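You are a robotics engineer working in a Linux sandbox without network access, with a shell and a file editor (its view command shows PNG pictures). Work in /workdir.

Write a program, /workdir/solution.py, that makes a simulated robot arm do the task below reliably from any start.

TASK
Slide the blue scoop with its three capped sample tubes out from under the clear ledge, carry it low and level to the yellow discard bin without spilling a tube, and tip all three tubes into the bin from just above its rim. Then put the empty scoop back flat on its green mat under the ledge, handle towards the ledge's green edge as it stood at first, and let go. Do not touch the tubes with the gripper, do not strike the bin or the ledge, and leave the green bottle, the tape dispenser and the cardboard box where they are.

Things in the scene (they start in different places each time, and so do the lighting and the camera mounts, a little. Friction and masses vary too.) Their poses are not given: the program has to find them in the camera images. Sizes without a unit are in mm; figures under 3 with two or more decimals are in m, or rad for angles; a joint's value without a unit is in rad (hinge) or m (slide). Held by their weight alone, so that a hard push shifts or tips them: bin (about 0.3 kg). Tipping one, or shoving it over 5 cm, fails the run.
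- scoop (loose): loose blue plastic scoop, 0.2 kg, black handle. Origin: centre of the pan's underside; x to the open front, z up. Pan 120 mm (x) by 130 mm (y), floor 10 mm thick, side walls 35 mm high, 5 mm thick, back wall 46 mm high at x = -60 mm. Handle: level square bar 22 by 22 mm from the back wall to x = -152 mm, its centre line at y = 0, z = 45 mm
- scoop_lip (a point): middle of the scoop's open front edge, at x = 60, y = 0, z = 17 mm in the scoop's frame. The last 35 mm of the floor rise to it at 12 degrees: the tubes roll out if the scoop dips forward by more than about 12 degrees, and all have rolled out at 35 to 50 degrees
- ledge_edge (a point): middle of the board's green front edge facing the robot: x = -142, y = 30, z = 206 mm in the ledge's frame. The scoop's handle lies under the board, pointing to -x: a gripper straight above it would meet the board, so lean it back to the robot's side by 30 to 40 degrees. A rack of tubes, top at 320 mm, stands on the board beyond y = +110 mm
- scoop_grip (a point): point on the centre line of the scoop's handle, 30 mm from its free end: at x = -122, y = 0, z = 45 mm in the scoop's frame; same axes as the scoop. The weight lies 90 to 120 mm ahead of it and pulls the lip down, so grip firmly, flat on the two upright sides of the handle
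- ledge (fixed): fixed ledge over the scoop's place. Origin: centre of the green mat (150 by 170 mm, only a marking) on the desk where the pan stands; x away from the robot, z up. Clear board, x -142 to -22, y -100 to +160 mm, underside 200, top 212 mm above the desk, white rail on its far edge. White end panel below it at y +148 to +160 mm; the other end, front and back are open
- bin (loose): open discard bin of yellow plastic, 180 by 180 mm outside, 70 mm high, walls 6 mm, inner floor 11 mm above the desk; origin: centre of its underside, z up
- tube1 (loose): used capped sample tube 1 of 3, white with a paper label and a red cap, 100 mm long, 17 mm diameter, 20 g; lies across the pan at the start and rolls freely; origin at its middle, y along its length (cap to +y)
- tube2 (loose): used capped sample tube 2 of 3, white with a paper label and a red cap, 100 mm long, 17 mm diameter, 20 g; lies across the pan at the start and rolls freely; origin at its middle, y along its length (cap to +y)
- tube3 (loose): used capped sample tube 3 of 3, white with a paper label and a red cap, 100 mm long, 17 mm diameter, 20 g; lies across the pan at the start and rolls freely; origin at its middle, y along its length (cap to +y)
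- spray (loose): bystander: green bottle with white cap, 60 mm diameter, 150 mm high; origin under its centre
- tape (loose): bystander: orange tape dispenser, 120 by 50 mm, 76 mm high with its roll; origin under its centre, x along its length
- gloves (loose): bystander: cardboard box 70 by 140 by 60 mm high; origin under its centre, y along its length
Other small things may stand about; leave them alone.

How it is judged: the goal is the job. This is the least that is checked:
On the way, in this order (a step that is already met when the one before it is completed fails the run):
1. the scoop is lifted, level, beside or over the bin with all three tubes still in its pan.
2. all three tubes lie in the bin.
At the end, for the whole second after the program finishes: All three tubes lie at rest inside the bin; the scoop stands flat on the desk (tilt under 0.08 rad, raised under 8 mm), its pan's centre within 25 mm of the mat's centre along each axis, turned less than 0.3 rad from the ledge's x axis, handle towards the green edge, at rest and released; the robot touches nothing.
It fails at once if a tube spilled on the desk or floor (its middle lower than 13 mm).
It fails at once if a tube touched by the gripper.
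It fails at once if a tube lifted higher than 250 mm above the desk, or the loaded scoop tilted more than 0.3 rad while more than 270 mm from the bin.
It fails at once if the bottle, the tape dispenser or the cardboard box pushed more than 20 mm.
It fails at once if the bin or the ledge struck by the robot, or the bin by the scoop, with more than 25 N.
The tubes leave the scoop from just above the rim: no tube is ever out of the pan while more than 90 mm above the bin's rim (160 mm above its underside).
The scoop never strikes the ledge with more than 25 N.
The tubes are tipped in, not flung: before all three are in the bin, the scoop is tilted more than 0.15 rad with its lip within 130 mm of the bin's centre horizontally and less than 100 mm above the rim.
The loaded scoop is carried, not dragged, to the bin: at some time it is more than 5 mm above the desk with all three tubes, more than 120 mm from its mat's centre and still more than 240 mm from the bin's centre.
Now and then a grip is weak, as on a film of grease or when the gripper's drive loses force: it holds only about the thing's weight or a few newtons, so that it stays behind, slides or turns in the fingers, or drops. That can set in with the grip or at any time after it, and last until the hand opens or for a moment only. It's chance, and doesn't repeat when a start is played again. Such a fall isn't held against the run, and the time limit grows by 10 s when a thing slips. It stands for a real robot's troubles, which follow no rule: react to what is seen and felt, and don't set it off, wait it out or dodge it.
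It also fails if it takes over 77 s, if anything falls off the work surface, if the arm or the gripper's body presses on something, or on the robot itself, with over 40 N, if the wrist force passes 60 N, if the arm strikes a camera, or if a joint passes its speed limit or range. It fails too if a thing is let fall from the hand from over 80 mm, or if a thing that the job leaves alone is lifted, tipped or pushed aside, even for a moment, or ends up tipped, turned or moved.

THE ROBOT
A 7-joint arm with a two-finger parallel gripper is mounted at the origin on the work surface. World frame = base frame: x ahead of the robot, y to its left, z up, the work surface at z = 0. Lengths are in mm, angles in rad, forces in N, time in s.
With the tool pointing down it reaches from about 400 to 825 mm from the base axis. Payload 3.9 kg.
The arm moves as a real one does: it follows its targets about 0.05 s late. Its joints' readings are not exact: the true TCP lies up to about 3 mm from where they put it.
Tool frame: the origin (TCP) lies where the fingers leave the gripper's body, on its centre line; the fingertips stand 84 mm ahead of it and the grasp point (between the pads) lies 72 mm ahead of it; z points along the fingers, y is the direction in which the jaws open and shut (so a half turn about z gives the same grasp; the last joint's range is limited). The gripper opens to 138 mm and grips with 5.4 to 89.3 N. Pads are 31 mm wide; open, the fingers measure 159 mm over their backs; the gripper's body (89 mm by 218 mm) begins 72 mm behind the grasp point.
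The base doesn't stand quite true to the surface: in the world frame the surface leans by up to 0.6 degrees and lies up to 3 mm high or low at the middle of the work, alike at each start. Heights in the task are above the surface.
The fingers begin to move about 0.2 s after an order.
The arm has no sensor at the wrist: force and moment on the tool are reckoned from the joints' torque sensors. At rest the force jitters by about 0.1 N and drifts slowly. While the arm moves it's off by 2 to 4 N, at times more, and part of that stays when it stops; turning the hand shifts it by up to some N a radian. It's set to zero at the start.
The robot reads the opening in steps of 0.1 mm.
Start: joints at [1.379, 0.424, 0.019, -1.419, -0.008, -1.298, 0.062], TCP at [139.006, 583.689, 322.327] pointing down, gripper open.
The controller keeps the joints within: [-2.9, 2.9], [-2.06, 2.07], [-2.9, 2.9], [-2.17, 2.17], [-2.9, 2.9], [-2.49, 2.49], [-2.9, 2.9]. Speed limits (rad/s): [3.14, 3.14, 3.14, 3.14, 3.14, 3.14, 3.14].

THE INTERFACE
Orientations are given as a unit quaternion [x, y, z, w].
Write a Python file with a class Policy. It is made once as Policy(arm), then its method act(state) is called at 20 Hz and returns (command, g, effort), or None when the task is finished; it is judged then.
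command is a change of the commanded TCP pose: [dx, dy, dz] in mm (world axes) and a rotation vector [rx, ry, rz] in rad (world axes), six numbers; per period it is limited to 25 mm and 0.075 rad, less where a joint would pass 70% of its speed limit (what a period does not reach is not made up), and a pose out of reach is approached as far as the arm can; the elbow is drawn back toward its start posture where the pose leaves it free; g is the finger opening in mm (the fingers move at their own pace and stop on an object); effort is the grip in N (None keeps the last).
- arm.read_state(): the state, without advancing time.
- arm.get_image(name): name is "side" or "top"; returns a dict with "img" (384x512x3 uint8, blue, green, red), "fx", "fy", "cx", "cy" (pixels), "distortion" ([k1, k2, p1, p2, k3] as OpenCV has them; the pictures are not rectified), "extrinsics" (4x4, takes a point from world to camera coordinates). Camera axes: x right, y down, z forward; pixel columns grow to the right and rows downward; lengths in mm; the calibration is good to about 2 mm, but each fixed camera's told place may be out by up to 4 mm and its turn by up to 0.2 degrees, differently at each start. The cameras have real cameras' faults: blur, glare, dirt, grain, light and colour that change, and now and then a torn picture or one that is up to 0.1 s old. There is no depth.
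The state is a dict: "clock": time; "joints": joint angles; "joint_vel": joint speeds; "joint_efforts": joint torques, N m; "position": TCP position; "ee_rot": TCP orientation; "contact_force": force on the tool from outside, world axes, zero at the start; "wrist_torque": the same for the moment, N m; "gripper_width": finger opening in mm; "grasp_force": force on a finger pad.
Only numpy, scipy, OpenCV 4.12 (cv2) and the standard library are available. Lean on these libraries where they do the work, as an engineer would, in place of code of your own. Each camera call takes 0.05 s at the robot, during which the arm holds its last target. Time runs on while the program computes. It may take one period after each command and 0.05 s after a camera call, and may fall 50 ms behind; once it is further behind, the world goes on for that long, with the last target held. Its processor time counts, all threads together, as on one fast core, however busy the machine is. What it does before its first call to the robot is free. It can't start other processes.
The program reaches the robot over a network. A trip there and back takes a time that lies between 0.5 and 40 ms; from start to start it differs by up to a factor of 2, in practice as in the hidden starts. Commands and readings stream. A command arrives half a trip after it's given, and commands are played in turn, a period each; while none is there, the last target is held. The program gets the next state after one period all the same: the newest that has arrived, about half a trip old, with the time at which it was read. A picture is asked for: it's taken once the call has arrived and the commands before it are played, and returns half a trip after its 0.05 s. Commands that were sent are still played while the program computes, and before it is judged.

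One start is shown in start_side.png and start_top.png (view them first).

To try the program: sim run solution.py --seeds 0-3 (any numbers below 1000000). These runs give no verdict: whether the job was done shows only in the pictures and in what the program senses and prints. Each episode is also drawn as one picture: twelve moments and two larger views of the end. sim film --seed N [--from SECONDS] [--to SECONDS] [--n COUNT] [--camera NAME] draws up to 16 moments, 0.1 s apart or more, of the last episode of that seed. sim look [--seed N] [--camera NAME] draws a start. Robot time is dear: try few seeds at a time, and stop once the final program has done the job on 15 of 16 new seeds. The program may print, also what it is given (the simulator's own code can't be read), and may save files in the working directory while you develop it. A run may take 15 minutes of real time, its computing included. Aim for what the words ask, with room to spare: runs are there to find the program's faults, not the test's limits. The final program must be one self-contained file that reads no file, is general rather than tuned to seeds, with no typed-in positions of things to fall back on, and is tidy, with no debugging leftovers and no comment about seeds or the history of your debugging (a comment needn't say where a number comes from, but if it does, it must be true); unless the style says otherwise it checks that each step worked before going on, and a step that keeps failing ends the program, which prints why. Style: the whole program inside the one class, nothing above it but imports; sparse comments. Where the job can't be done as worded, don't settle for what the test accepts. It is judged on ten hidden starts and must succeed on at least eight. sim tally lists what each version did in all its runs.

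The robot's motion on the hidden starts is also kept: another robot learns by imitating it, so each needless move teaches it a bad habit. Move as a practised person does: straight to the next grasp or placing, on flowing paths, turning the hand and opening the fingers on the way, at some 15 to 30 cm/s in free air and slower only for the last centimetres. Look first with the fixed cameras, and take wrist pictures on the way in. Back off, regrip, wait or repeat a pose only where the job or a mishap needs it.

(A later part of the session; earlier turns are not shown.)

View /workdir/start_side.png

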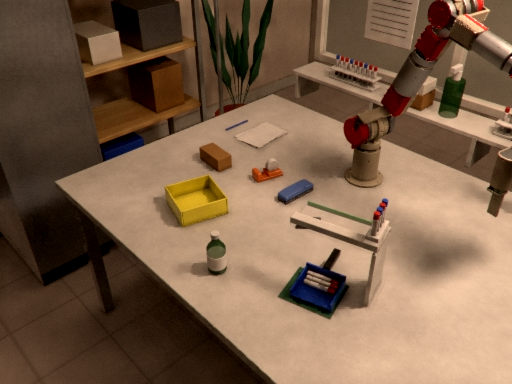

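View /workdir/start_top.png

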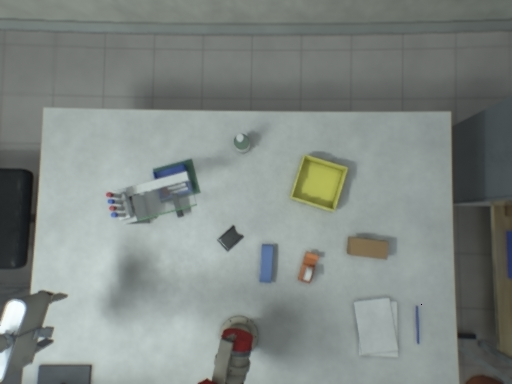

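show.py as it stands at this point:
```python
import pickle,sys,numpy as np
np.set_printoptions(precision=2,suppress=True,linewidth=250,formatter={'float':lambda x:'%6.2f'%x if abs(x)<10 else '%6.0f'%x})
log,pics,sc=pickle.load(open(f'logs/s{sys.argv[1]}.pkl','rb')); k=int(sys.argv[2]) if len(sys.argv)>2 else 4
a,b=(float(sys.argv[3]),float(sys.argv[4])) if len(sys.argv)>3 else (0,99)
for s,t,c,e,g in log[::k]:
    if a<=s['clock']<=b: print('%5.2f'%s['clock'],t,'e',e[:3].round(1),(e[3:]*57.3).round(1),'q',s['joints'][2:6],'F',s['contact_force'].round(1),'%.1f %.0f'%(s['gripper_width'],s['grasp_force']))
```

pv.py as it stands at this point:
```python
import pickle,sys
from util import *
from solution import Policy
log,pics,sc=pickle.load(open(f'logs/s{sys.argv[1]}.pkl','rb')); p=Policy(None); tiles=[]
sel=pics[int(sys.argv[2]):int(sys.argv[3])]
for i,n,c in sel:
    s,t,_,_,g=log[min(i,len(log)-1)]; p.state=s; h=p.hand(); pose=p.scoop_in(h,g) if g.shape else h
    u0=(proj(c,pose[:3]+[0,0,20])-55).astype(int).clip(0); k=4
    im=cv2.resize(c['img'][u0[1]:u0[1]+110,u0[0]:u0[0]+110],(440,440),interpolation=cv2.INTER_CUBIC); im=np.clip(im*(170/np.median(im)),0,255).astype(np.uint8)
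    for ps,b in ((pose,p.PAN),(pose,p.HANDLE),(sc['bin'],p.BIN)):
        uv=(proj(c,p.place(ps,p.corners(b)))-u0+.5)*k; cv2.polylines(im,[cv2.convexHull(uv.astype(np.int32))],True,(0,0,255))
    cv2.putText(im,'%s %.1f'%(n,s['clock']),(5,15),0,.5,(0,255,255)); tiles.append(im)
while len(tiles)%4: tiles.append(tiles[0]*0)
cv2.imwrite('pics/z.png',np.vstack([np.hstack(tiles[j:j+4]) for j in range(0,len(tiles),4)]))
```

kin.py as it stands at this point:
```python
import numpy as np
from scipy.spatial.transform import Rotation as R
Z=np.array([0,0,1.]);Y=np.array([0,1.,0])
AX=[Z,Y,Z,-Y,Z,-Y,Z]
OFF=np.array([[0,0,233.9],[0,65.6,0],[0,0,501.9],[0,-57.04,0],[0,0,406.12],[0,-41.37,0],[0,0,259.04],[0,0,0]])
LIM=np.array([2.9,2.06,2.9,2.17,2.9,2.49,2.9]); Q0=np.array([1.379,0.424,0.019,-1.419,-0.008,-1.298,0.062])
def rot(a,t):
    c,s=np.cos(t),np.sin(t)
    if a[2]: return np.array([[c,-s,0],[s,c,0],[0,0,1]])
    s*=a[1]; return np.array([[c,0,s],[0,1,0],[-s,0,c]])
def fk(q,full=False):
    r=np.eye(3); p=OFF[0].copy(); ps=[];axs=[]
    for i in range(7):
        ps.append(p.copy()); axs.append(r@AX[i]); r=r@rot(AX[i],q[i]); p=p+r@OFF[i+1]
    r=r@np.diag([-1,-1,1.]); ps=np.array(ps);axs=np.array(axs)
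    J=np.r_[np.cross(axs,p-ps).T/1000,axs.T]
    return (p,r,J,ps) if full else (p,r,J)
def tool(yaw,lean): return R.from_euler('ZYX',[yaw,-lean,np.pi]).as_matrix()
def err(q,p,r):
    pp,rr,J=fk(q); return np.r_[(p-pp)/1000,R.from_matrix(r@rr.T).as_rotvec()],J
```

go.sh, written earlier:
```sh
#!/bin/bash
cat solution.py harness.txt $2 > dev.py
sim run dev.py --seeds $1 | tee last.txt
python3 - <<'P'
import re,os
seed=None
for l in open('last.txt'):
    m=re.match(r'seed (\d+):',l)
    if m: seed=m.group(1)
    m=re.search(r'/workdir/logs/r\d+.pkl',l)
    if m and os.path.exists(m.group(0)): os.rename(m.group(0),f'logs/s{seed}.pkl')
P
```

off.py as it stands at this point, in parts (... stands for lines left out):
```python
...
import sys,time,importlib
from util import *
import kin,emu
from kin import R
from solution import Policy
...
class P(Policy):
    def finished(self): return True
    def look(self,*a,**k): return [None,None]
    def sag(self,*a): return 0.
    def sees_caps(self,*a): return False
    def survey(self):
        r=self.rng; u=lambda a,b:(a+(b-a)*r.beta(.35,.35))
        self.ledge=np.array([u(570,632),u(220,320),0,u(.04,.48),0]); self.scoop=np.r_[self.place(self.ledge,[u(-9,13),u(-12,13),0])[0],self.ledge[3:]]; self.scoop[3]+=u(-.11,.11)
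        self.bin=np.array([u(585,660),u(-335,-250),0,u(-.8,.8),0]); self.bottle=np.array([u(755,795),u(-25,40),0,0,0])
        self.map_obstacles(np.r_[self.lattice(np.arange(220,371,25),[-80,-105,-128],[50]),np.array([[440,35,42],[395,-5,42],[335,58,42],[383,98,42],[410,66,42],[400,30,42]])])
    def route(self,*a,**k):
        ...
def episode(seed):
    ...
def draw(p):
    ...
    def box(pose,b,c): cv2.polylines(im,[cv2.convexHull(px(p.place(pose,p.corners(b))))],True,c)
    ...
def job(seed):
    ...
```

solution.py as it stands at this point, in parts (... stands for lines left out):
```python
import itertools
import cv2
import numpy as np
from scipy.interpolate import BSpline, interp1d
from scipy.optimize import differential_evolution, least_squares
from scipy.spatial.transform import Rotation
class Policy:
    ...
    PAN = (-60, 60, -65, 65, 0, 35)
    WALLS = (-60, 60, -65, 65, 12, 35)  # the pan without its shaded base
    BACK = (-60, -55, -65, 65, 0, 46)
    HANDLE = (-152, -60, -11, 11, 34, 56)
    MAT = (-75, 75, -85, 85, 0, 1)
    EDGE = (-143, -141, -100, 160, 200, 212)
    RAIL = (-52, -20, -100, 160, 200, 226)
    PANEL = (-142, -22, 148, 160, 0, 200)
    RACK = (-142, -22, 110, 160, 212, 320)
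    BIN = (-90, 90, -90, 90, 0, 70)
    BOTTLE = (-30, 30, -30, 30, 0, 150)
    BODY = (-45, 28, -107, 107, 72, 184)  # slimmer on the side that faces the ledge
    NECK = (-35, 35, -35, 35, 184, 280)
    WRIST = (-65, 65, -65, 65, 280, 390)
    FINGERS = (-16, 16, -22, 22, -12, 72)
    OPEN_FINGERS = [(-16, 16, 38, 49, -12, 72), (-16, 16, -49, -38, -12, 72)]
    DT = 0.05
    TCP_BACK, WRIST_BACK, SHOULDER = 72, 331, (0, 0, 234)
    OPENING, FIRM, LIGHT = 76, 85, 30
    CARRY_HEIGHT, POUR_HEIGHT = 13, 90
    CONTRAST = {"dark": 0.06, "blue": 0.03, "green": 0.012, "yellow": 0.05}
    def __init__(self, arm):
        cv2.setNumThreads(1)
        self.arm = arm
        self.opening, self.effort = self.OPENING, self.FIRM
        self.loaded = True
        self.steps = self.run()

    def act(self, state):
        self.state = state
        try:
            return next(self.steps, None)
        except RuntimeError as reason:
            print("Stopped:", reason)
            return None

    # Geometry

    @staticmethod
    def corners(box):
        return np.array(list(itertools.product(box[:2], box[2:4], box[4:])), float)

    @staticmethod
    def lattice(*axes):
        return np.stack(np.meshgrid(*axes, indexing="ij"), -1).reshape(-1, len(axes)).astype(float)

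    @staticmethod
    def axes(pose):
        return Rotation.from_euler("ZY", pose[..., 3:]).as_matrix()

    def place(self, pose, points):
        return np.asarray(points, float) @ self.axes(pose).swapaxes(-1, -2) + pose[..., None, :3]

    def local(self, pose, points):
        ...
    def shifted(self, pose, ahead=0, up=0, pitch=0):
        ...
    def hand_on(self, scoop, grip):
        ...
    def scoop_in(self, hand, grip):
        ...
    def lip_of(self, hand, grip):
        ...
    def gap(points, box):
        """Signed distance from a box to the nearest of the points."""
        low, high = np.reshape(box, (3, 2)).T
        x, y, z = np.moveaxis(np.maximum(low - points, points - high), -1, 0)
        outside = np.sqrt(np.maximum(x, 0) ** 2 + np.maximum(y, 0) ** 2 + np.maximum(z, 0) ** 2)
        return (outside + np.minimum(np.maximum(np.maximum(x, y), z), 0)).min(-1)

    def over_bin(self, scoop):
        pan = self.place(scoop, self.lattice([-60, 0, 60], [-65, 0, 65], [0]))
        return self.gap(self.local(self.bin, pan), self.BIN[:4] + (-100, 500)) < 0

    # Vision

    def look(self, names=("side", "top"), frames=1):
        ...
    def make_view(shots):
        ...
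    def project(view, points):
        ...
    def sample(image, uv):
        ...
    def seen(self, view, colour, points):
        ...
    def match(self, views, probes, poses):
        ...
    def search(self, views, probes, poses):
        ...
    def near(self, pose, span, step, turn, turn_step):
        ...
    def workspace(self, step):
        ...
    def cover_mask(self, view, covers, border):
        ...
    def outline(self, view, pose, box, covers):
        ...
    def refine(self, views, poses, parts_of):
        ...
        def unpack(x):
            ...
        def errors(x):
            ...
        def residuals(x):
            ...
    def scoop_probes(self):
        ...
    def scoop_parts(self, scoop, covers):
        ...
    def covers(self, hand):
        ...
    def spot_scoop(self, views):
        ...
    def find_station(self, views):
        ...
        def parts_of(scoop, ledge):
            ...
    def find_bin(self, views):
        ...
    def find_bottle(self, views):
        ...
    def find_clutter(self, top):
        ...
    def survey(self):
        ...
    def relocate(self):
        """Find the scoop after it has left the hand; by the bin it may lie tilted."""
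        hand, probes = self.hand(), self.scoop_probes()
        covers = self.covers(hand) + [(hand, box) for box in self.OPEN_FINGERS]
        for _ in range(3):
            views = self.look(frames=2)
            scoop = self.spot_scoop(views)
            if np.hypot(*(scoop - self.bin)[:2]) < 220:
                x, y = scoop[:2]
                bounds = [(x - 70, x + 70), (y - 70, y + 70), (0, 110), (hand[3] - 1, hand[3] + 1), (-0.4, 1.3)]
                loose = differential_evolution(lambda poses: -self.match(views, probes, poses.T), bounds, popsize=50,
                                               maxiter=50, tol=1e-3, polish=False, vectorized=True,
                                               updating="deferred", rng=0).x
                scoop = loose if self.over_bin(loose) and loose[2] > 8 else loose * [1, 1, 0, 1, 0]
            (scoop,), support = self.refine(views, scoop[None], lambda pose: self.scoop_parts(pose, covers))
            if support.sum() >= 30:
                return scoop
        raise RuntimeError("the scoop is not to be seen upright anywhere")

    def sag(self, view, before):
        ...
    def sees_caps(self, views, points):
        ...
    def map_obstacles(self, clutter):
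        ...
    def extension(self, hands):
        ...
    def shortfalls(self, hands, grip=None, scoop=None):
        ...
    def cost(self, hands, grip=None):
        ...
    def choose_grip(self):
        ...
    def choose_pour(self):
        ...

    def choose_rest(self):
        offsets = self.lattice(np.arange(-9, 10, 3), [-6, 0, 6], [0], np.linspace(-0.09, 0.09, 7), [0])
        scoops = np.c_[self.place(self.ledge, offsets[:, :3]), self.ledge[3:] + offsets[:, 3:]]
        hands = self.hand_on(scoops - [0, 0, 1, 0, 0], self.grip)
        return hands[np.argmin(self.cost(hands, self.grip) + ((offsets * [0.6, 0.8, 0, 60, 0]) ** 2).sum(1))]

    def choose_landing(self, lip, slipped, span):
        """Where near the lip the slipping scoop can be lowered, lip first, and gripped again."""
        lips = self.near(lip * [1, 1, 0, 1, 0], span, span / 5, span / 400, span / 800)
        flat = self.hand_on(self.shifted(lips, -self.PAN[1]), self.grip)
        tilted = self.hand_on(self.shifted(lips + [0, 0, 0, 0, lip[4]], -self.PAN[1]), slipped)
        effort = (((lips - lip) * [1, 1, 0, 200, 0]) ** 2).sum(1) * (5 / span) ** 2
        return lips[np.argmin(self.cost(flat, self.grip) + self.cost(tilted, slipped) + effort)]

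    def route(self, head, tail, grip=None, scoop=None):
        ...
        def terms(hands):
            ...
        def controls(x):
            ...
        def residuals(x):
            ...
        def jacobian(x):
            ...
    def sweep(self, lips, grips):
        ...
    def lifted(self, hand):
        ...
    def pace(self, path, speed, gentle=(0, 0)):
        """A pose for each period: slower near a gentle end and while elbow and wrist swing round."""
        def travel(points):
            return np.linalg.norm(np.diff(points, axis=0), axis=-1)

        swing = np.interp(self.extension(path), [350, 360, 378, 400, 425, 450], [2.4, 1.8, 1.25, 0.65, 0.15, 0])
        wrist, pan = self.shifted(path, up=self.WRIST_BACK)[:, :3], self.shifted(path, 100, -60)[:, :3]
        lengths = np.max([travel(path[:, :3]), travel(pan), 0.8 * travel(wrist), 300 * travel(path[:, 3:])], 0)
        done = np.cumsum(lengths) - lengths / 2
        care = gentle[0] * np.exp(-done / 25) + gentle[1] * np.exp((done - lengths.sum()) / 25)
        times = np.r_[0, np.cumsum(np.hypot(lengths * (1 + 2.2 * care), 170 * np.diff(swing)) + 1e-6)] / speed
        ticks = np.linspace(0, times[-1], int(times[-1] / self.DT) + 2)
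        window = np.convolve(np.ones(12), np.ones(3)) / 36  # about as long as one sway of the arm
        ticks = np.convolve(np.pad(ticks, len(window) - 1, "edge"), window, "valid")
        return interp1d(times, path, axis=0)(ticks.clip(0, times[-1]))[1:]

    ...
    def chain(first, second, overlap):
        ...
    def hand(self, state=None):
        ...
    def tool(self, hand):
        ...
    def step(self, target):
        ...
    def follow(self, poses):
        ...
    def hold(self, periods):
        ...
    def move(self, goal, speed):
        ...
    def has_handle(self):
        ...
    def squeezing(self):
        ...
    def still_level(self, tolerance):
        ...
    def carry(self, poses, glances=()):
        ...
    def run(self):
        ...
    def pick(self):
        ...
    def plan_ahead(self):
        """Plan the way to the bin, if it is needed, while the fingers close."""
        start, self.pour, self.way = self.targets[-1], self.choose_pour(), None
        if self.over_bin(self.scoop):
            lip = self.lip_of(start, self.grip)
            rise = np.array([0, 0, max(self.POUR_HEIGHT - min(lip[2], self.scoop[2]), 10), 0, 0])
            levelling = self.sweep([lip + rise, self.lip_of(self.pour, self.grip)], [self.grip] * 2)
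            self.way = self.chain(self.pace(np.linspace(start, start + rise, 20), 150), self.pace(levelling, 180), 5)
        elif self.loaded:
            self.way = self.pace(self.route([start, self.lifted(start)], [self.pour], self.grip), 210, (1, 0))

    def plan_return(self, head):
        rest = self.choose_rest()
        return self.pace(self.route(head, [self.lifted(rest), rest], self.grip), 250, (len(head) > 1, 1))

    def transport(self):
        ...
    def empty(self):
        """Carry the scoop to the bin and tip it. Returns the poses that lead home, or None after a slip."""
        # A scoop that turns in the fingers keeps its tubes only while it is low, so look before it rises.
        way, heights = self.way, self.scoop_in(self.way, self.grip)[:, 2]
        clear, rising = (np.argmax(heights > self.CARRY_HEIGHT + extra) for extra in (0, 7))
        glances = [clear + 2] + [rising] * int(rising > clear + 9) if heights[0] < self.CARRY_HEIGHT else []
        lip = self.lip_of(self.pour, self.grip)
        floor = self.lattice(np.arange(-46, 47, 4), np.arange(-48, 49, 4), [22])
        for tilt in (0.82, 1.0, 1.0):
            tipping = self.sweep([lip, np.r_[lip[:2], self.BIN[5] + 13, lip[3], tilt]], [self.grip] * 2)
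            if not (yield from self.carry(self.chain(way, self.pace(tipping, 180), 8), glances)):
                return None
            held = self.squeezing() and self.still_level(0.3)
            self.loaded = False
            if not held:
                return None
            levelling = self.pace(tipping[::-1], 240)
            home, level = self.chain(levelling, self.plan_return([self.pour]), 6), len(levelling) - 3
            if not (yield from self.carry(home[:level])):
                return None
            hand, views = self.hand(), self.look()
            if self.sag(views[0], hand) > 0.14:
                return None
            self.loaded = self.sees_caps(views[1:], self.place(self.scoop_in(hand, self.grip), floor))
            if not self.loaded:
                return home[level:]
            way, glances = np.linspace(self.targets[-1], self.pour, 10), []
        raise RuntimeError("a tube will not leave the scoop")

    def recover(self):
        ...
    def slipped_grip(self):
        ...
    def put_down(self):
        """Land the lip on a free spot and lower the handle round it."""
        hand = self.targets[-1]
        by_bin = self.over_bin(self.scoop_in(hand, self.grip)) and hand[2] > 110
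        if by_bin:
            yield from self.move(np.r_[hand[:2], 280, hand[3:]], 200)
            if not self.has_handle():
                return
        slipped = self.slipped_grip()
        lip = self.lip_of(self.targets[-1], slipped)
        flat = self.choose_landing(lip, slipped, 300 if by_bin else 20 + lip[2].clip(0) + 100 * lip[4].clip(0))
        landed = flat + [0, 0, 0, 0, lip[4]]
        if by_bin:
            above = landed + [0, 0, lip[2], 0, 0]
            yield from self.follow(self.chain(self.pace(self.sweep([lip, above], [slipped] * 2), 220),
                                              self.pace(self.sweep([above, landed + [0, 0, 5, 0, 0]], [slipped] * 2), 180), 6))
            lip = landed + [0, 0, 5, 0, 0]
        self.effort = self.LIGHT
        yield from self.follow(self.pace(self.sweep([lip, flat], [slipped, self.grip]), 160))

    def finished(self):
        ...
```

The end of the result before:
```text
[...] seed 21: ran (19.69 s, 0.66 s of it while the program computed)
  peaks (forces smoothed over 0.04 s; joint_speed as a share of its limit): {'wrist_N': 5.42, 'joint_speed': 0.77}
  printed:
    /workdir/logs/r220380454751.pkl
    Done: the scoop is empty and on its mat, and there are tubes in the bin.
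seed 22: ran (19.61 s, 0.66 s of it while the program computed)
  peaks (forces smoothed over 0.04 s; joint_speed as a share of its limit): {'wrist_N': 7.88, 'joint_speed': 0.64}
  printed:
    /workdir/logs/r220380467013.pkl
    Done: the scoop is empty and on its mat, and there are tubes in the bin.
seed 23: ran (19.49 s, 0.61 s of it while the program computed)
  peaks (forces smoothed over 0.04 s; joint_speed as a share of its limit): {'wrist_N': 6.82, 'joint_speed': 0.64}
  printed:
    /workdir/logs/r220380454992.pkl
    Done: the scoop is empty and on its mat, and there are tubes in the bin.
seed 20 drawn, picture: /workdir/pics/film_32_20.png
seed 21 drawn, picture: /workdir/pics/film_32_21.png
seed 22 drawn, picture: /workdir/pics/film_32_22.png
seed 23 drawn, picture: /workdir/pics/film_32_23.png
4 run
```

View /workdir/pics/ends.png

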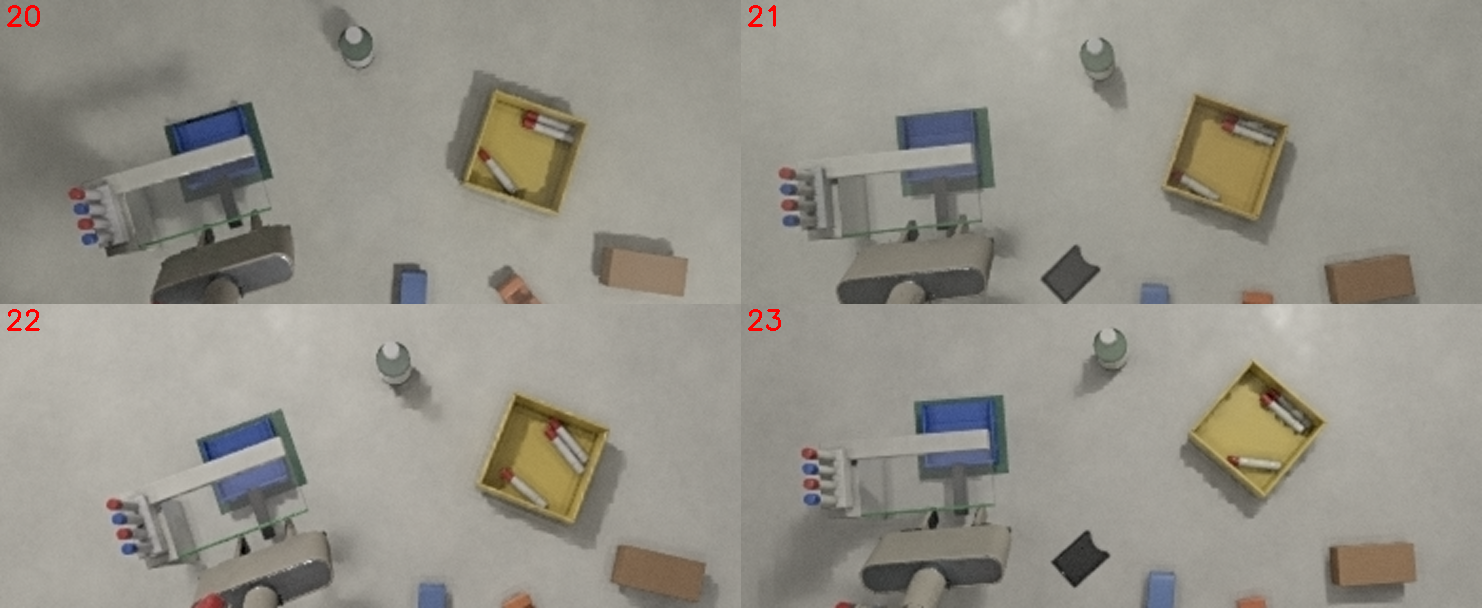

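```bash
cd /workdir; cat > stats.py <<'E'
import pickle,sys,cv2,numpy as np
from solution import Policy
np.set_printoptions(precision=1,suppress=True,linewidth=200)
seeds=sys.argv[1:]; im=np.full((150*min(len(seeds),6),1300,3),255,np.uint8)
for k,seed in enumerate(seeds):
    log,pics,sc=pickle.load(open(f'logs/s{seed}.pkl','rb')); p=Policy(None); p.__dict__.update(sc)
    H=np.array([p.hand(l[0]) for l in log]); t=np.array([l[0]['clock'] for l in log]); held=np.array([15<l[0]['gripper_width']<25 for l in log])
    gaps=[]
    for h,hd,l in zip(H,held,log):
        r=[]
        for pts,m in p.obstacles[:3]:
            g=min(p.gap(p.local(h,pts),b) for b in (p.BODY,p.NECK,p.WRIST,p.FINGERS))
            if hd: g=min(g,p.gap(p.local(p.scoop_in(h,l[4]),pts),p.PAN))
            r.append(g)
        gaps.append(r)
    T=np.array([l[1] for l in log]); e=np.linalg.norm(H[2:,:3]-T[:-2,:3],axis=1)
    print(seed,'lean %.0f'%-np.degrees(log[-1][4][2]),'min gap ledge/bin/bottle',np.min(gaps,0)-[0,0,30],'track %.1f'%e.max(),'ext %.0f'%p.extension(H).min(),'T %.1f'%t[-1])
    if k<6:
        v=np.linalg.norm(np.diff(H[:,:3],axis=0),axis=1)/np.diff(t); y0=150*k+140
        for lv in (0,100,200,300): cv2.line(im,(0,int(y0-lv*.4)),(1300,int(y0-lv*.4)),(220,220,220))
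        cv2.polylines(im,[np.c_[t[1:]*65,y0-v*.4].astype(np.int32)],False,(255,0,0)); cv2.polylines(im,[np.c_[t*65,y0-H[:,2]*.4].astype(np.int32)],False,(0,150,0))
        for i,n,c in pics: cv2.circle(im,(int(t[min(i,len(t)-1)]*65),y0+4),2,(0,0,255),-1)
cv2.imwrite('pics/v.png',im)
E
python3 stats.py 20 21 22 23; sim film --seed 21 --from 8 --to 11 --n 16 --camera side
```

View /workdir/pics/v.png

```text
20 lean 28 min gap ledge/bin/bottle [16.6 11.6 31.6] track 11.4 ext 373 T 17.9
21 lean 28 min gap ledge/bin/bottle [ 9.  14.8 51.4] track 10.5 ext 380 T 18.1
22 lean 28 min gap ledge/bin/bottle [16.1 14.4 25.6] track 11.8 ext 358 T 18.1
23 lean 29 min gap ledge/bin/bottle [15.5 12.8 35.4] track 11.1 ext 379 T 17.9
picture: /workdir/pics/part_0_21.png
```

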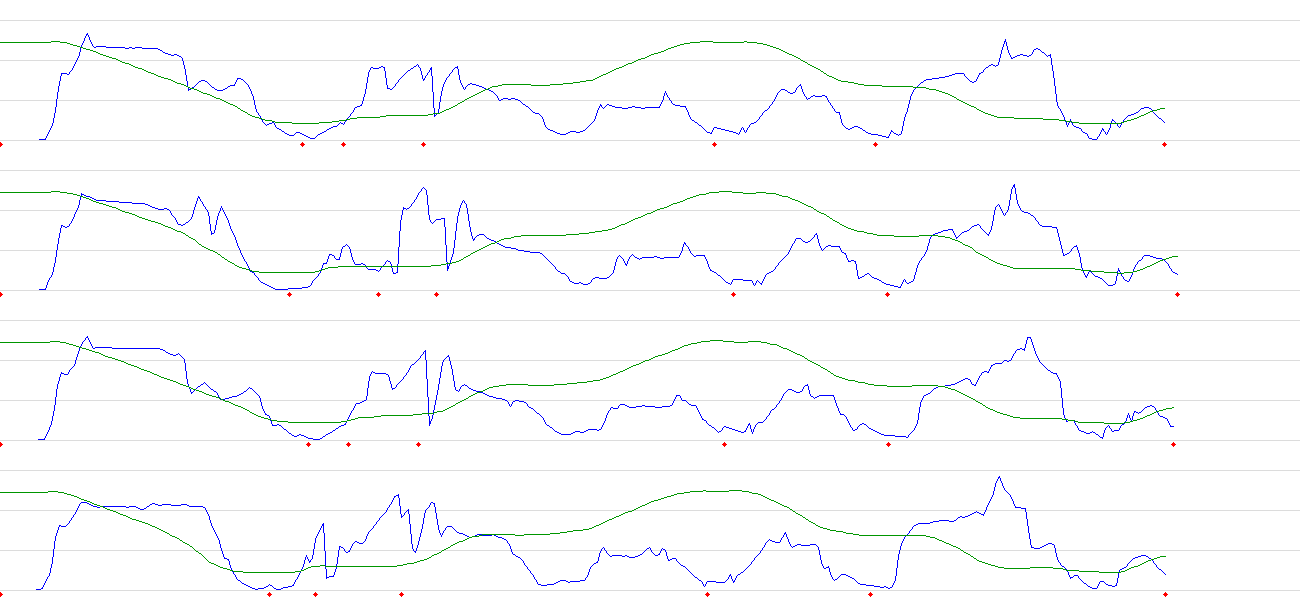

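View /workdir/pics/part_0_21.png

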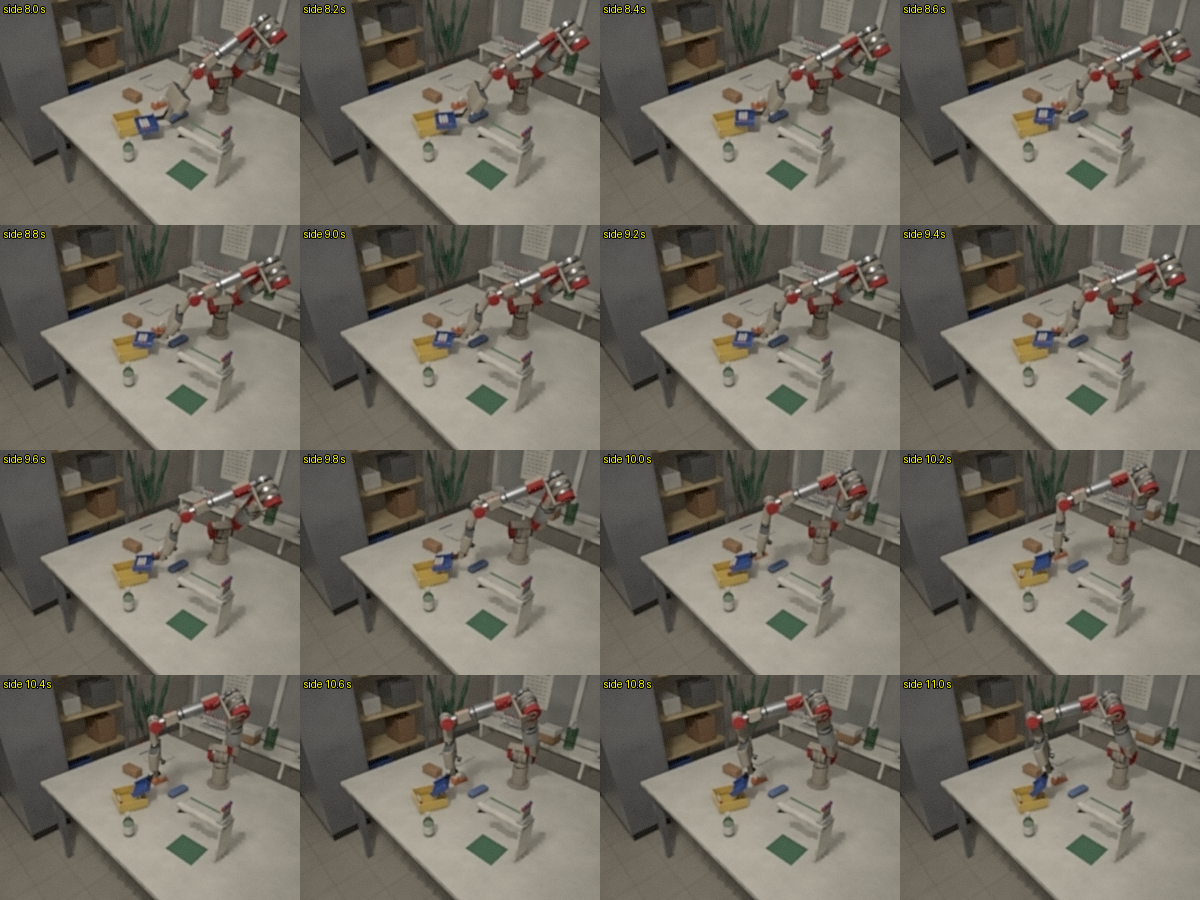

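```bash
cd /workdir; python3 - <<'E'
s=open('solution.py').read()
def rep(a,b):
    global s
    assert a in s,a
    s=s.replace(a,b)
a=s.index("        done = np.cumsum(lengths)"); b=s.index("    @staticmethod\n    def chain")
s=s[:a]+'''        done = np.r_[0, np.cumsum(lengths + 1e-6)]
        care = gentle[0] * np.exp(-done[1:] / 25) + gentle[1] * np.exp((done[:-1] - done[-1]) / 25)
        times = np.r_[0, np.cumsum(np.hypot(np.diff(done) * (1 + 2.5 * care), 190 * np.diff(swing).clip(0)))] / speed
        progress = np.interp(np.linspace(0, times[-1], int(times[-1] / self.DT) + 2), times, done)
        window = np.convolve(np.ones(12), np.ones(3)) / 36  # about as long as one sway of the arm
        progress = np.convolve(np.pad(progress, len(window) - 1, "edge"), window, "valid")
        return interp1d(done, path, axis=0)(progress.clip(0, done[-1]))[1:]

'''+s[b:]
rep("self.pace(tipping, 180), 8)","self.pace(tipping, 170), 8)")
rep("self.plan_return([self.pour]), 6), len(levelling) - 3","self.plan_return([self.pour]), 10), len(levelling) - 5")
rep("self.grip), 210, (1, 0))","self.grip), 190, (1, 0))")
rep("self.grip), 250, (len","self.grip), 230, (len")
open('solution.py','w').write(s)
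E
OMP_NUM_THREADS=1 python3 off.py 0 60 | cut -c1-100 | grep -v "err  0\.[0-9]"
cat >> harness.txt <<'E'
    def sag(self, view, before):
        r = super().sag(view, before); print('  %.1f sag %.2f' % (self.state['clock'], r)); return r
    def sees_caps(self, views, points):
        print('  caps', [int(np.sum(self.seen(v, 'red', points) > 0.15)) for v in views], ['%.2f' % self.seen(v, 'red', points).max() for v in views]); return super().sees_caps(views, points)
    def relocate(self):
        r = super().relocate(); print('  %.1f relocated' % self.state['clock'], r.round(2).tolist()); return r
    def slipped_grip(self):
        r = super().slipped_grip(); print('  %.1f slipped by %.2f' % (self.state['clock'], self.grip[2] - r[2])); return r
    def find_station(self, views):
        r = super().find_station(views); print('  station', r[1][[0, 1, 3]].round(2).tolist(), self.local(r[1], r[0][:3])[0, :2].round(1), round((r[0] - r[1])[3], 2), r[2]); return r
E
cat > fault.py <<'E'
import sys
# trigger expression, kind (grease|drive|drop), duration in periods
trig,kind,dur=sys.argv[1:4]
open('fault.txt','w').write(f'''
    _f = 0
    _n = 0
    def act(self, state):
        if self._f == 1 and '{kind}' == 'grease' or self._f == 2 and self._n < 8 and '{kind}' == 'grease' and self.opening == 0:
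            state = dict(state, grasp_force=85.0 if state['grasp_force'] > 2 else 0.0)
        return _Base.act(self, state) if False else self._act2(state)
    def _act2(self, state):
        import pickle
        c = _Base.act(self, state)
        if c is not None:
            h = self.targets[-1]; self._n += 1
            if self._f == 0 and self.opening == 0 and ({trig}): self._f = 1; self._n = 0; print('  %.1f FAULT' % state['clock'])
            if self._f == 1 and (self.opening > 0 or self._n >= {dur}): self._f = 2; self._n = 0
            if self._f == 1: c = (c[0], 30, 85) if '{kind}' == 'drop' else (c[0], c[1], 5.4)
        self._log.append((state, self.targets[-1].copy(), c, np.zeros(6), np.copy(getattr(self, 'grip', None))))
        if c is None or len(self._log) % 20 == 0:
            pickle.dump((self._log, self._pics, {{k: getattr(self, k, None) for k in ('scoop', 'ledge', 'bin', 'bottle', 'obstacles')}}), open(self._name, 'wb'))
        return c
''')
E
python3 fault.py True grease 999; ./go.sh 24 fault.txt
python3 fault.py "self.loaded and h[1]<self.ledge[1]-120" grease 999; ./go.sh 25 fault.txt
python3 fault.py "self.loaded and h[4]>-0.3" grease 999; ./go.sh 26 fault.txt
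```

```text
 9 L[629.5  252.62   0.04] lean 30 gx -130 T 16.8 err  2.1@ 5.1 0.1 q3 -1.22 q5 -0.18 q6 -0.04 dq 2.
22 L[622.74 220.33   0.04] lean 30 gx -130 T 16.8 err  2.4@ 5.6 0.0 q3 -0.89 q5 -0.17 q6 -0.06 dq 2.
35 L[588.29 320.     0.09] lean 30 gx -124 T 16.7 err  1.7@13.8 1.0 q3 -1.21 q5 -0.30 q6 -0.16 dq 2.
39 L[597.81 228.92   0.17] lean 27 gx -122 T 16.4 err  1.7@ 4.5 0.2 q3 -1.16 q5 -0.23 q6 -0.09 dq 2.
53 L[570.   224.93   0.04] lean 22 gx -130 T 17.4 err  2.0@ 5.3 0.2 q3 -0.96 q5 -0.15 q6 -0.23 dq 2.
seed 24: ran (22.97 s, 0.7 s of it while the program computed)
  peaks (forces smoothed over 0.04 s; joint_speed as a share of its limit): {'wrist_N': 8.37, 'joint_speed': 0.63}
  printed:
    /workdir/logs/r220486590638.pkl
      station [588.08, 246.71, 0.28] [3.9 1.8] -0.11 True
      4.1 FAULT
      4.5 sag -0.05
      5.2 sag 0.07
    The grip failed; taking the scoop afresh.
      5.5 slipped by 0.06
      6.9 relocated [597.42, 233.88, 0.0, 0.27, 0.0]
      8.4 sag -0.06
      9.3 sag 0.02
      10.4 sag 0.01
      14.5 sag 0.05
      17.0 sag 0.04
      caps [0] ['-0.38']
      station [587.79, 246.4, 0.28] [ 5.8 -2.3] -0.0 True
      caps [377, 132] ['1.38', '0.46']
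    Done: the scoop is empty and on its mat, and there are tubes in the bin.
seed 24 drawn, picture: /workdir/pics/film_33_24.png
1 run
seed 25: ran (22.38 s, 0.79 s of it while the program computed)
  peaks (forces smoothed over 0.04 s; joint_speed as a share of its limit): {'wrist_N': 7.37, 'joint_speed': 0.44}
  printed:
    /workdir/logs/r220518708885.pkl
      station [574.94, 202.02, 0.21] [-6.8 -9.6] 0.06 True
      4.9 sag -0.04
      5.5 sag 0.01
      6.0 FAULT
      6.4 sag 0.08
    The grip failed; taking the scoop afresh.
      6.7 slipped by 0.14
      8.1 relocated [604.4, 17.3, 0.0, 0.31, 0.0]
      9.6 sag -0.03
      10.2 sag 0.00
      14.3 sag 0.12
      16.3 sag 0.01
      caps [0] ['-0.45']
      station [575.29, 202.72, 0.22] [2.3 2.7] -0.01 True
      caps [1451, 77] ['0.81', '0.29']
    Done: the scoop is empty and on its mat, and there are tubes in the bin.
seed 25 drawn, picture: /workdir/pics/film_34_25.png
1 run
seed 26: ran (16.59 s, 0.52 s of it while the program computed)
  peaks (forces smoothed over 0.04 s; joint_speed as a share of its limit): {'wrist_N': 38.9, 'joint_speed': 0.5}
  printed:
    /workdir/logs/r220551648752.pkl
      station [599.78, 227.31, 0.37] [10.8  2.6] -0.07 True
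      4.8 sag -0.03
      5.4 sag -0.01
      6.5 sag -0.03
      9.2 FAULT
      10.9 sag 0.42
    The grip failed; taking the scoop afresh.
      12.0 slipped by 0.34
    Stopped: the arm is blocked
seed 26 drawn, picture: /workdir/pics/film_35_26.png
1 run
```

```bash
cd /workdir; python3 show.py 26 3 10.5 17 | sed 's/e \[.*\] q/q/'; sim film --seed 26 --from 10 --to 15.6 --n 16 --camera side; python3 pv.py 26 7 11
```

View /workdir/pics/part_0_26.png

View /workdir/pics/z.png

```text
10.57 [   538   -242    246  -0.55   0.27] q [ -0.66  -1.12   0.40  -1.65] F [ -1.30   2.00  -4.50] 22.1 85
10.72 [   541   -244    248  -0.55   0.29] q [ -0.61  -1.07   0.38  -1.70] F [ -0.10   2.90  -4.00] 22.1 85
10.87 [   542   -245    249  -0.55   0.30] q [ -0.56  -1.05   0.35  -1.72] F [ -0.30   2.00  -3.30] 22.1 85
11.08 [   542   -245    249  -0.55   0.30] q [ -0.51  -1.04   0.32  -1.73] F [ -0.10   2.00  -3.50] 22.1 85
11.23 [   542   -245    249  -0.55   0.30] q [ -0.48  -1.04   0.30  -1.73] F [  0.40   2.30  -4.00] 22.1 85
11.38 [   542   -245    255  -0.55   0.30] q [ -0.44  -1.05   0.28  -1.73] F [  0.90   1.70  -6.80] 22.1 85
11.53 [   542   -245    263  -0.55   0.30] q [ -0.41  -1.05   0.26  -1.74] F [  0.80   0.20  -5.70] 22.1 85
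11.68 [   542   -245    271  -0.55   0.30] q [ -0.38  -1.04   0.24  -1.75] F [ -1.20   0.60  -5.60] 22.1 85
11.83 [   542   -245    278  -0.55   0.30] q [ -0.35  -1.03   0.23  -1.77] F [ -0.60   0.30  -5.90] 22.1 85
11.98 [   542   -245    280  -0.55   0.30] q [ -0.33  -1.02   0.21  -1.78] F [ -0.30  -0.30  -5.10] 22.1 85
12.27 [   541   -242    280  -0.55   0.30] q [ -0.30  -1.02   0.20  -1.78] F [  0.10   0.20  -6.80] 22.1 85
12.42 [   538   -231    280  -0.57   0.30] q [ -0.28  -1.03   0.19  -1.77] F [  0.30   0.60  -4.70] 22.1 85
12.57 [   533   -213    280  -0.61   0.30] q [ -0.27  -1.07   0.19  -1.75] F [ -0.00  -1.50  -3.40] 22.1 85
12.72 [   526   -186    280  -0.66   0.30] q [ -0.26  -1.12   0.19  -1.73] F [  0.10   0.40  -1.90] 22.1 85
12.87 [   518   -155    280  -0.72   0.30] q [ -0.25  -1.19   0.20  -1.70] F [ -1.30  -2.10  -5.90] 22.1 85
13.02 [   509   -123    280  -0.78   0.30] q [ -0.25  -1.26   0.22  -1.66] F [ -0.90  -0.50  -6.20] 22.1 85
13.17 [   501    -95    280  -0.84   0.30] q [ -0.24  -1.32   0.24  -1.63] F [  0.20   0.80  -3.10] 22.1 85
13.32 [   496    -74    280  -0.88   0.30] q [ -0.23  -1.37   0.25  -1.60] F [ -1.60   0.40  -3.90] 22.1 85
13.47 [   492    -60    279  -0.91   0.30] q [ -0.22  -1.41   0.26  -1.58] F [  0.60   1.40  -3.10] 22.1 85
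13.62 [   491    -55    273  -0.92   0.30] q [ -0.21  -1.43   0.26  -1.56] F [  1.00   2.20  -3.20] 22.1 85
13.77 [   491    -55    259  -0.92   0.30] q [ -0.19  -1.46   0.26  -1.54] F [  0.10   2.60  -5.90] 22.1 85
13.92 [   491    -55    240  -0.92   0.30] q [ -0.18  -1.49   0.26  -1.50] F [ -0.20   1.20  -3.70] 22.1 85
14.07 [   491    -55    219  -0.92   0.30] q [ -0.17  -1.52   0.26  -1.45] F [  0.70   1.00  -3.50] 22.1 85
14.22 [   491    -55    204  -0.92   0.30] q [ -0.15  -1.55   0.26  -1.41] F [  0.80   2.70  -4.50] 22.1 85
14.37 [   491    -55    196  -0.92   0.30] q [ -0.14  -1.57   0.25  -1.38] F [ -0.80   1.90  -5.70] 22.1 85
14.52 [   491    -55    193  -0.92   0.30] q [ -0.13  -1.58   0.26  -1.36] F [ -1.40   1.30  -5.10] 22.1 85
14.67 [   490    -54    193  -0.92   0.29] q [ -0.12  -1.59   0.25  -1.36] F [ -1.20   0.20  -4.40] 22.1 85
14.82 [   487    -50    192  -0.92   0.28] q [ -0.11  -1.60   0.24  -1.35] F [ -1.10  -0.90  -4.30] 22.1 85
14.97 [   483    -44    190  -0.92   0.25] q [ -0.11  -1.62   0.23  -1.32] F [ -0.10  -1.70  -4.70] 22.1 85
15.12 [   476    -35    186  -0.92   0.20] q [ -0.11  -1.66   0.21  -1.28] F [ -0.00  -1.10  -5.30] 22.1 85
15.27 [   468    -25    181  -0.92   0.15] q [ -0.11  -1.72   0.19  -1.22] F [  0.70   0.90  -5.10] 22.1 85
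15.42 [   460    -15    175  -0.92   0.10] q [ -0.11  -1.78   0.15  -1.15] F [ -0.90   2.20  -3.80] 22.1 85
15.57 [   453  -5.21    168  -0.92   0.05] q [ -0.11  -1.84   0.11  -1.08] F [ -1.00   1.60  -0.70] 22.1 85
15.72 [   446   4.13    160  -0.92  -0.00] q [ -0.11  -1.90   0.07  -1.01] F [ -0.70   0.40   0.40] 22.1 85
15.87 [   439     13    151  -0.92  -0.05] q [ -0.12  -1.95   0.02  -0.95] F [ -0.20   0.20  -1.80] 22.1 85
16.02 [   433     21    142  -0.92  -0.10] q [ -0.12  -2.01  -0.04  -0.88] F [  0.30   1.90  -3.00] 22.1 85
16.17 [   427     29    132  -0.92  -0.15] q [ -0.13  -2.06  -0.11  -0.82] F [  1.30   0.40  -1.20] 22.1 85
16.32 [   422     35    122  -0.92  -0.20] q [ -0.15  -2.11  -0.18  -0.77] F [  1.70  -0.40  -1.80] 22.1 85
16.47 [   418     41    113  -0.92  -0.24] q [ -0.21  -2.14  -0.24  -0.70] F [ -6.70   0.50     28] 22.1 85
picture: /workdir/pics/part_1_26.png
```

```text
The path /workdir/pics/part_0_26.png does not exist. Please provide a valid path.
```

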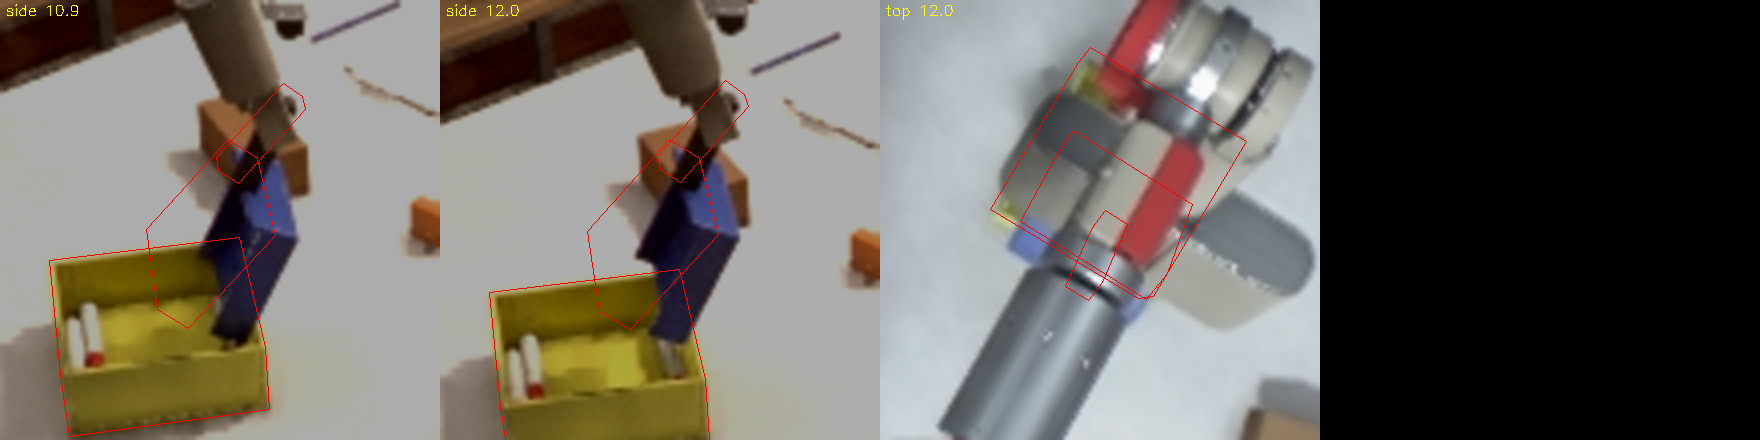

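```bash
cd /workdir; python3 - <<'E'
s=open('solution.py').read()
def rep(a,b):
    global s
    assert a in s,a
    s=s.replace(a,b)
a=s.index("    def choose_landing"); b=s.index("    def route")
s=s[:a]+'''    def choose_landing(self, lip, slipped):
        """Where near the lip the slipping scoop can be lowered, lip first, and gripped again."""
        def trouble(spots):
            lips = spots.T @ np.eye(5)[[0, 1, 3]]
            total = (((lips - lip) * [1, 1, 0, 150, 0]) ** 2).sum(1) * weight ** 2
            for share in np.linspace(0, 1, 5):
                grip = self.grip + share * (slipped - self.grip)
                scoops = self.shifted(lips + [0, 0, 0, 0, share * lip[4]], -self.PAN[1])
                total += self.cost(self.hand_on(scoops, grip), grip)
            return total

        span = np.clip(10 + 4 * lip[2] + 100 * lip[4], 10, 320)
        weight = 10 / span
        bounds = lip[[0, 1, 3], None] + np.outer([span, span, span / 300], [-1, 1])
        return self.evolve(trouble, bounds, 15, 18) @ np.eye(5)[[0, 1, 3]]

'''+s[b:]
rep('''                loose = differential_evolution(lambda poses: -self.match(views, probes, poses.T), bounds, popsize=50,
                                               maxiter=50, tol=1e-3, polish=False, vectorized=True,
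                                               updating="deferred", rng=0).x
''','''                loose = self.evolve(lambda poses: -self.match(views, probes, poses.T), bounds, 50, 50)
''')
rep('''    def over_bin(self''','''    @staticmethod
    def evolve(cost, bounds, size, rounds):
        return differential_evolution(cost, bounds, popsize=size, maxiter=rounds, tol=1e-3, polish=False,
                                      vectorized=True, updating="deferred", rng=0).x

    def over_bin(self''')
rep("self.choose_landing(lip, slipped, 300 if by_bin else 20 + lip[2].clip(0) + 100 * lip[4].clip(0))","self.choose_landing(lip, slipped)")
open('solution.py','w').write(s)
s=open('off.py').read()
rep("u(220,320)","u(198,320)")
open('off.py','w').write(s)
E
cat > land.py <<'E'
import off,numpy as np,time,kin,emu
from kin import R
from multiprocessing import Pool
class Q(off.P):
    def still_level(self,tol):
        if tol>.2 and not hasattr(self,'hit'): self.hit=1; return False
        return True
    def slipped_grip(self): return self.grip-[0,0,self.rng.uniform(.3,.55)]
    def choose_landing(self,l,s):
        t=time.process_time(); self.flat=super().choose_landing(l,s); self.ct=time.process_time()-t; self.sl=s; self.g0=self.grip.copy(); return self.flat
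    def relocate(self): return self.shifted(self.flat,-60)
off.P=Q
def job(seed):
    import io,contextlib
    with contextlib.redirect_stdout(io.StringIO()) as f: p,o=off.episode(seed)
    H=o[:,9:]; g=[min(p.gap(p.local(H,pts),b).min() for b in (p.BODY,p.NECK,p.WRIST,p.FINGERS)) for pts,m in p.obstacles]
    return '%d L%s flat %s cost %.0f ct %.2f gaps %s err %.1f@%.1f T %.1f %s'%(seed,p.ledge[[0,1,3]],p.flat[[0,1,3]],p.cost(p.hand_on(p.shifted(p.flat,-60),p.g0)[None],p.g0)[0],p.ct,np.round(g),o[:,7].max(),o[:,7].argmax()*.05,len(o)*.05,'STOP' if 'Stop' in f.getvalue() else '')
print('\n'.join(Pool(4).map(job,range(32))))
E
OMP_NUM_THREADS=1 python3 land.py; OMP_NUM_THREADS=1 python3 off.py 0 80 | sed 's/s 0|/|/g' | awk '{n=split($0,a,/\| \[ */); bad=0; for(i=2;i<=n;i++){split(a[i],b," "); if(b[1]+0>8) bad=1}; if(bad || $0 !~ /err  [0-2]\./) print}'
```

```text
0 L[627.1  311.52   0.2 ] flat [ 474.3  -187.78    0.47] cost 0 ct 0.21 gaps [ 16.  94. 232.  33.] err 0.0@0.0 T 24.0 
1 L[570.28 233.94   0.43] flat [ 681.55 -135.67   -0.37] cost 3 ct 0.20 gaps [ 10.  78. 160.  36.] err 0.0@0.0 T 23.8 
2 L[595.23 319.76   0.2 ] flat [ 358.86 -322.61    0.16] cost 0 ct 0.20 gaps [ 16.  64. 229.  25.] err 0.0@0.0 T 24.6 
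3 L[573.22 285.05   0.05] flat [ 660.49 -109.28   -0.64] cost 0 ct 0.20 gaps [ 15. 117. 139.  38.] err 0.0@0.0 T 24.0 
4 L[622.81 319.9    0.39] flat [ 367.28 -328.46   -1.77] cost 0 ct 0.20 gaps [ 17.  98. 232.   8.] err 0.0@0.0 T 23.4 
5 L[622.3  198.45   0.48] flat [ 454.68 -177.69    0.52] cost 0 ct 0.20 gaps [ 18.  81. 199.  30.] err 0.0@0.0 T 22.5 
6 L[618.56 257.73   0.43] flat [ 355.31 -317.59    0.17] cost 1 ct 0.21 gaps [ 15.  69. 201.  22.] err 0.0@0.0 T 24.0 
7 L[586.28 316.54   0.06] flat [ 374.6  -295.37    0.2 ] cost 2 ct 0.20 gaps [ 18.  78. 267.  17.] err 0.0@0.0 T 24.8 
8 L[574.33 308.72   0.31] flat [ 442.77 -343.55    0.02] cost 2 ct 0.20 gaps [ 19.  90. 258.  21.] err 0.0@0.0 T 23.8 
9 L[629.5  237.79   0.04] flat [ 386.28 -354.98   -1.52] cost 2 ct 0.20 gaps [ 16.  92. 244.  13.] err 0.0@0.0 T 23.8 
10 L[631.22 319.09   0.47] flat [ 392.91 -253.3     0.4 ] cost 0 ct 0.20 gaps [ 18.  85. 199.  24.] err 0.0@0.0 T 23.9 
11 L[571.26 319.98   0.04] flat [ 379.51 -363.97   -1.57] cost 0 ct 0.21 gaps [  2.  58. 265.   8.] err 0.0@0.0 T 24.3 
12 L[571.36 263.73   0.38] flat [ 406.06 -257.63   -1.57] cost 0 ct 0.20 gaps [ 14.  96. 218.  13.] err 0.0@0.0 T 24.2 
13 L[629.65 198.09   0.48] flat [ 451.72 -374.97   -0.06] cost 0 ct 0.20 gaps [ 20.  93. 180.  16.] err 0.0@0.0 T 22.9 
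14 L[626.76 272.42   0.28] flat [ 400.87 -239.6     0.41] cost 0 ct 0.20 gaps [ 19.  82. 212.  25.] err 0.0@0.0 T 23.7 
15 L[593.89 319.64   0.47] flat [ 495.5  -457.65   -0.41] cost 4 ct 0.20 gaps [ 17.  96. 228.  60.] err 0.0@0.0 T 25.3 
16 L[612.58 200.84   0.48] flat [ 505.58 -143.07    0.57] cost 0 ct 0.20 gaps [ 18.  83. 233.  28.] err 0.0@0.0 T 22.3 
17 L[631.46 291.49   0.11] flat [ 383.39 -302.11   -1.72] cost 0 ct 0.20 gaps [ 15.  54. 225.  14.] err 0.0@0.0 T 22.9 
18 L[579.79 316.4    0.29] flat [684.86 -80.99  -0.49] cost 0 ct 0.20 gaps [ 16. 119. 143.  45.] err 0.0@0.0 T 22.8 
19 L[575.88 318.42   0.08] flat [ 403.26 -269.99   -1.72] cost 0 ct 0.20 gaps [ 17.  84. 210.  28.] err 0.0@0.0 T 24.7 
20 L[582.02 199.87   0.48] flat [ 481.53 -217.1     0.38] cost 0 ct 0.21 gaps [ 16. 112. 265.  13.] err 0.0@0.0 T 22.8 
21 L[611.78 319.68   0.47] flat [ 393.78 -237.26    0.44] cost 0 ct 0.20 gaps [ 20.  95. 245.  18.] err 0.0@0.0 T 23.3 
22 L[622.74 198.4    0.04] flat [ 412.47 -314.94    0.19] cost 0 ct 0.20 gaps [ 15.  97. 227.  44.] err 3.4@5.5 T 24.0 
23 L[604.47 269.64   0.18] flat [ 394.6  -302.61   -1.8 ] cost 0 ct 0.20 gaps [ 18.  71. 210.  25.] err 0.2@4.5 T 23.4 
24 L[592.2  269.91   0.26] flat [ 481.1  -166.88    0.53] cost 0 ct 0.20 gaps [ 16.  86. 241.  32.] err 0.0@0.0 T 23.5 
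25 L[632.   219.99   0.04] flat [ 376.46 -275.72   -1.72] cost 1 ct 0.20 gaps [ 17. 113. 258.   8.] err 0.0@0.0 T 23.6 
26 L[625.33 198.15   0.37] flat [ 361.91 -327.36    0.11] cost 3 ct 0.20 gaps [ 17.  81. 205.  30.] err 0.0@0.0 T 24.2 
27 L[626.26 204.95   0.04] flat [ 411.4  -286.92    0.22] cost 1 ct 0.20 gaps [ 17.  82. 253.  32.] err 0.0@0.0 T 23.4 
28 L[631.99 198.56   0.15] flat [ 353.81 -312.9     0.21] cost 0 ct 0.20 gaps [ 18.  72. 220.  28.] err 0.0@0.0 T 23.4 
29 L[570.08 304.4    0.48] flat [ 479.94 -154.91    0.56] cost 0 ct 0.20 gaps [ 17.  79. 248.  26.] err 0.0@0.0 T 23.1 
30 L[579.49 198.6    0.46] flat [ 458.1  -447.26   -0.37] cost 1 ct 0.20 gaps [ 16. 111. 223.   7.] err 0.0@0.0 T 23.5 
31 L[631.96 287.41   0.48] flat [ 492.76 -171.16    0.5 ] cost 0 ct 0.20 gaps [ 19.  95. 226.  28.] err 0.0@0.0 T 23.0 
 1 L[570.28 233.94   0.43] lean 27 gx -130 T 17.6 err  0.0@ 0.0 0.0 q3 -1.00 q5 -0.15 q6 -0.22 dq 1.4 | [9 0 0 0 1] d363 0.15| [10  5  0  0] d362 0.21| [2 5 0 0] d362 0.16| zmax 93 risk 1.4s
22 L[622.74 198.4    0.04] lean 30 gx -130 T 16.7 err  3.4@ 5.5 0.1 q3 -0.89 q5 -0.18 q6 -0.06 dq 2.2 | [3 0 0 0 0] d403 0.16| [5 3 1 0] d363 0.15| [2 4 1 0] d364 0.17| zmax 93 risk 1.5s
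34 L[570.   204.87   0.13] lean 25 gx -130 T 18.1 err  0.0@ 0.0 0.0 q3 -1.18 q5 -0.20 q6 -0.22 dq 1.8 | [15  0  0  0  0] d363 0.14| [16  4  0  0] d358 0.49| [6 2 0 0] d361 0.13| zmax 94 risk 1.0s
35 L[588.29 320.     0.09] lean 30 gx -124 T 16.7 err  1.7@13.8 1.0 q3 -1.21 q5 -0.30 q6 -0.16 dq 2.2 | [8 0 0 0 0] d416 0.15| [9 4 0 2] d379 0.28| [2 4 0 0] d364 0.13| zmax 90 risk 2.1s
49 L[582.22 223.57   0.48] lean 27 gx -130 T 17.4 err  0.0@ 0.0 0.0 q3 -1.21 q5 -0.24 q6 -0.23 dq 1.4 | [8 0 0 0 1] d367 0.15| [9 5 0 0] d364 0.16| [1 5 1 0] d365 0.23| zmax 94 risk 1.6s
50 L[573.32 198.27   0.38] lean 25 gx -130 T 17.3 err  0.0@ 0.0 0.0 q3 -1.14 q5 -0.22 q6 -0.29 dq 1.3 | [10  0  0  0  0] d364 0.14| [11  4  0  0] d362 0.18| [4 4 0 0] d364 0.20| zmax 95 risk 1.3s
54 L[575.07 198.42   0.04] lean 23 gx -130 T 17.6 err  0.0@ 0.0 0.0 q3 -1.14 q5 -0.01 q6 -0.25 dq 1.4 | [13  0  0  0  1] d367 0.09| [14  5  0  0] d362 0.82| [3 4 0 0] d362 0.50| zmax 92 risk 3.0s
70 L[578.53 203.09   0.39] lean 27 gx -130 T 17.1 err  0.0@ 0.0 0.0 q3 -0.89 q5 -0.04 q6 -0.25 dq 1.1 | [11  0  0  0  0] d361 0.16| [12  4  0  0] d361 0.18| [4 4 1 0] d361 0.14| zmax 94 risk 1.4s
```

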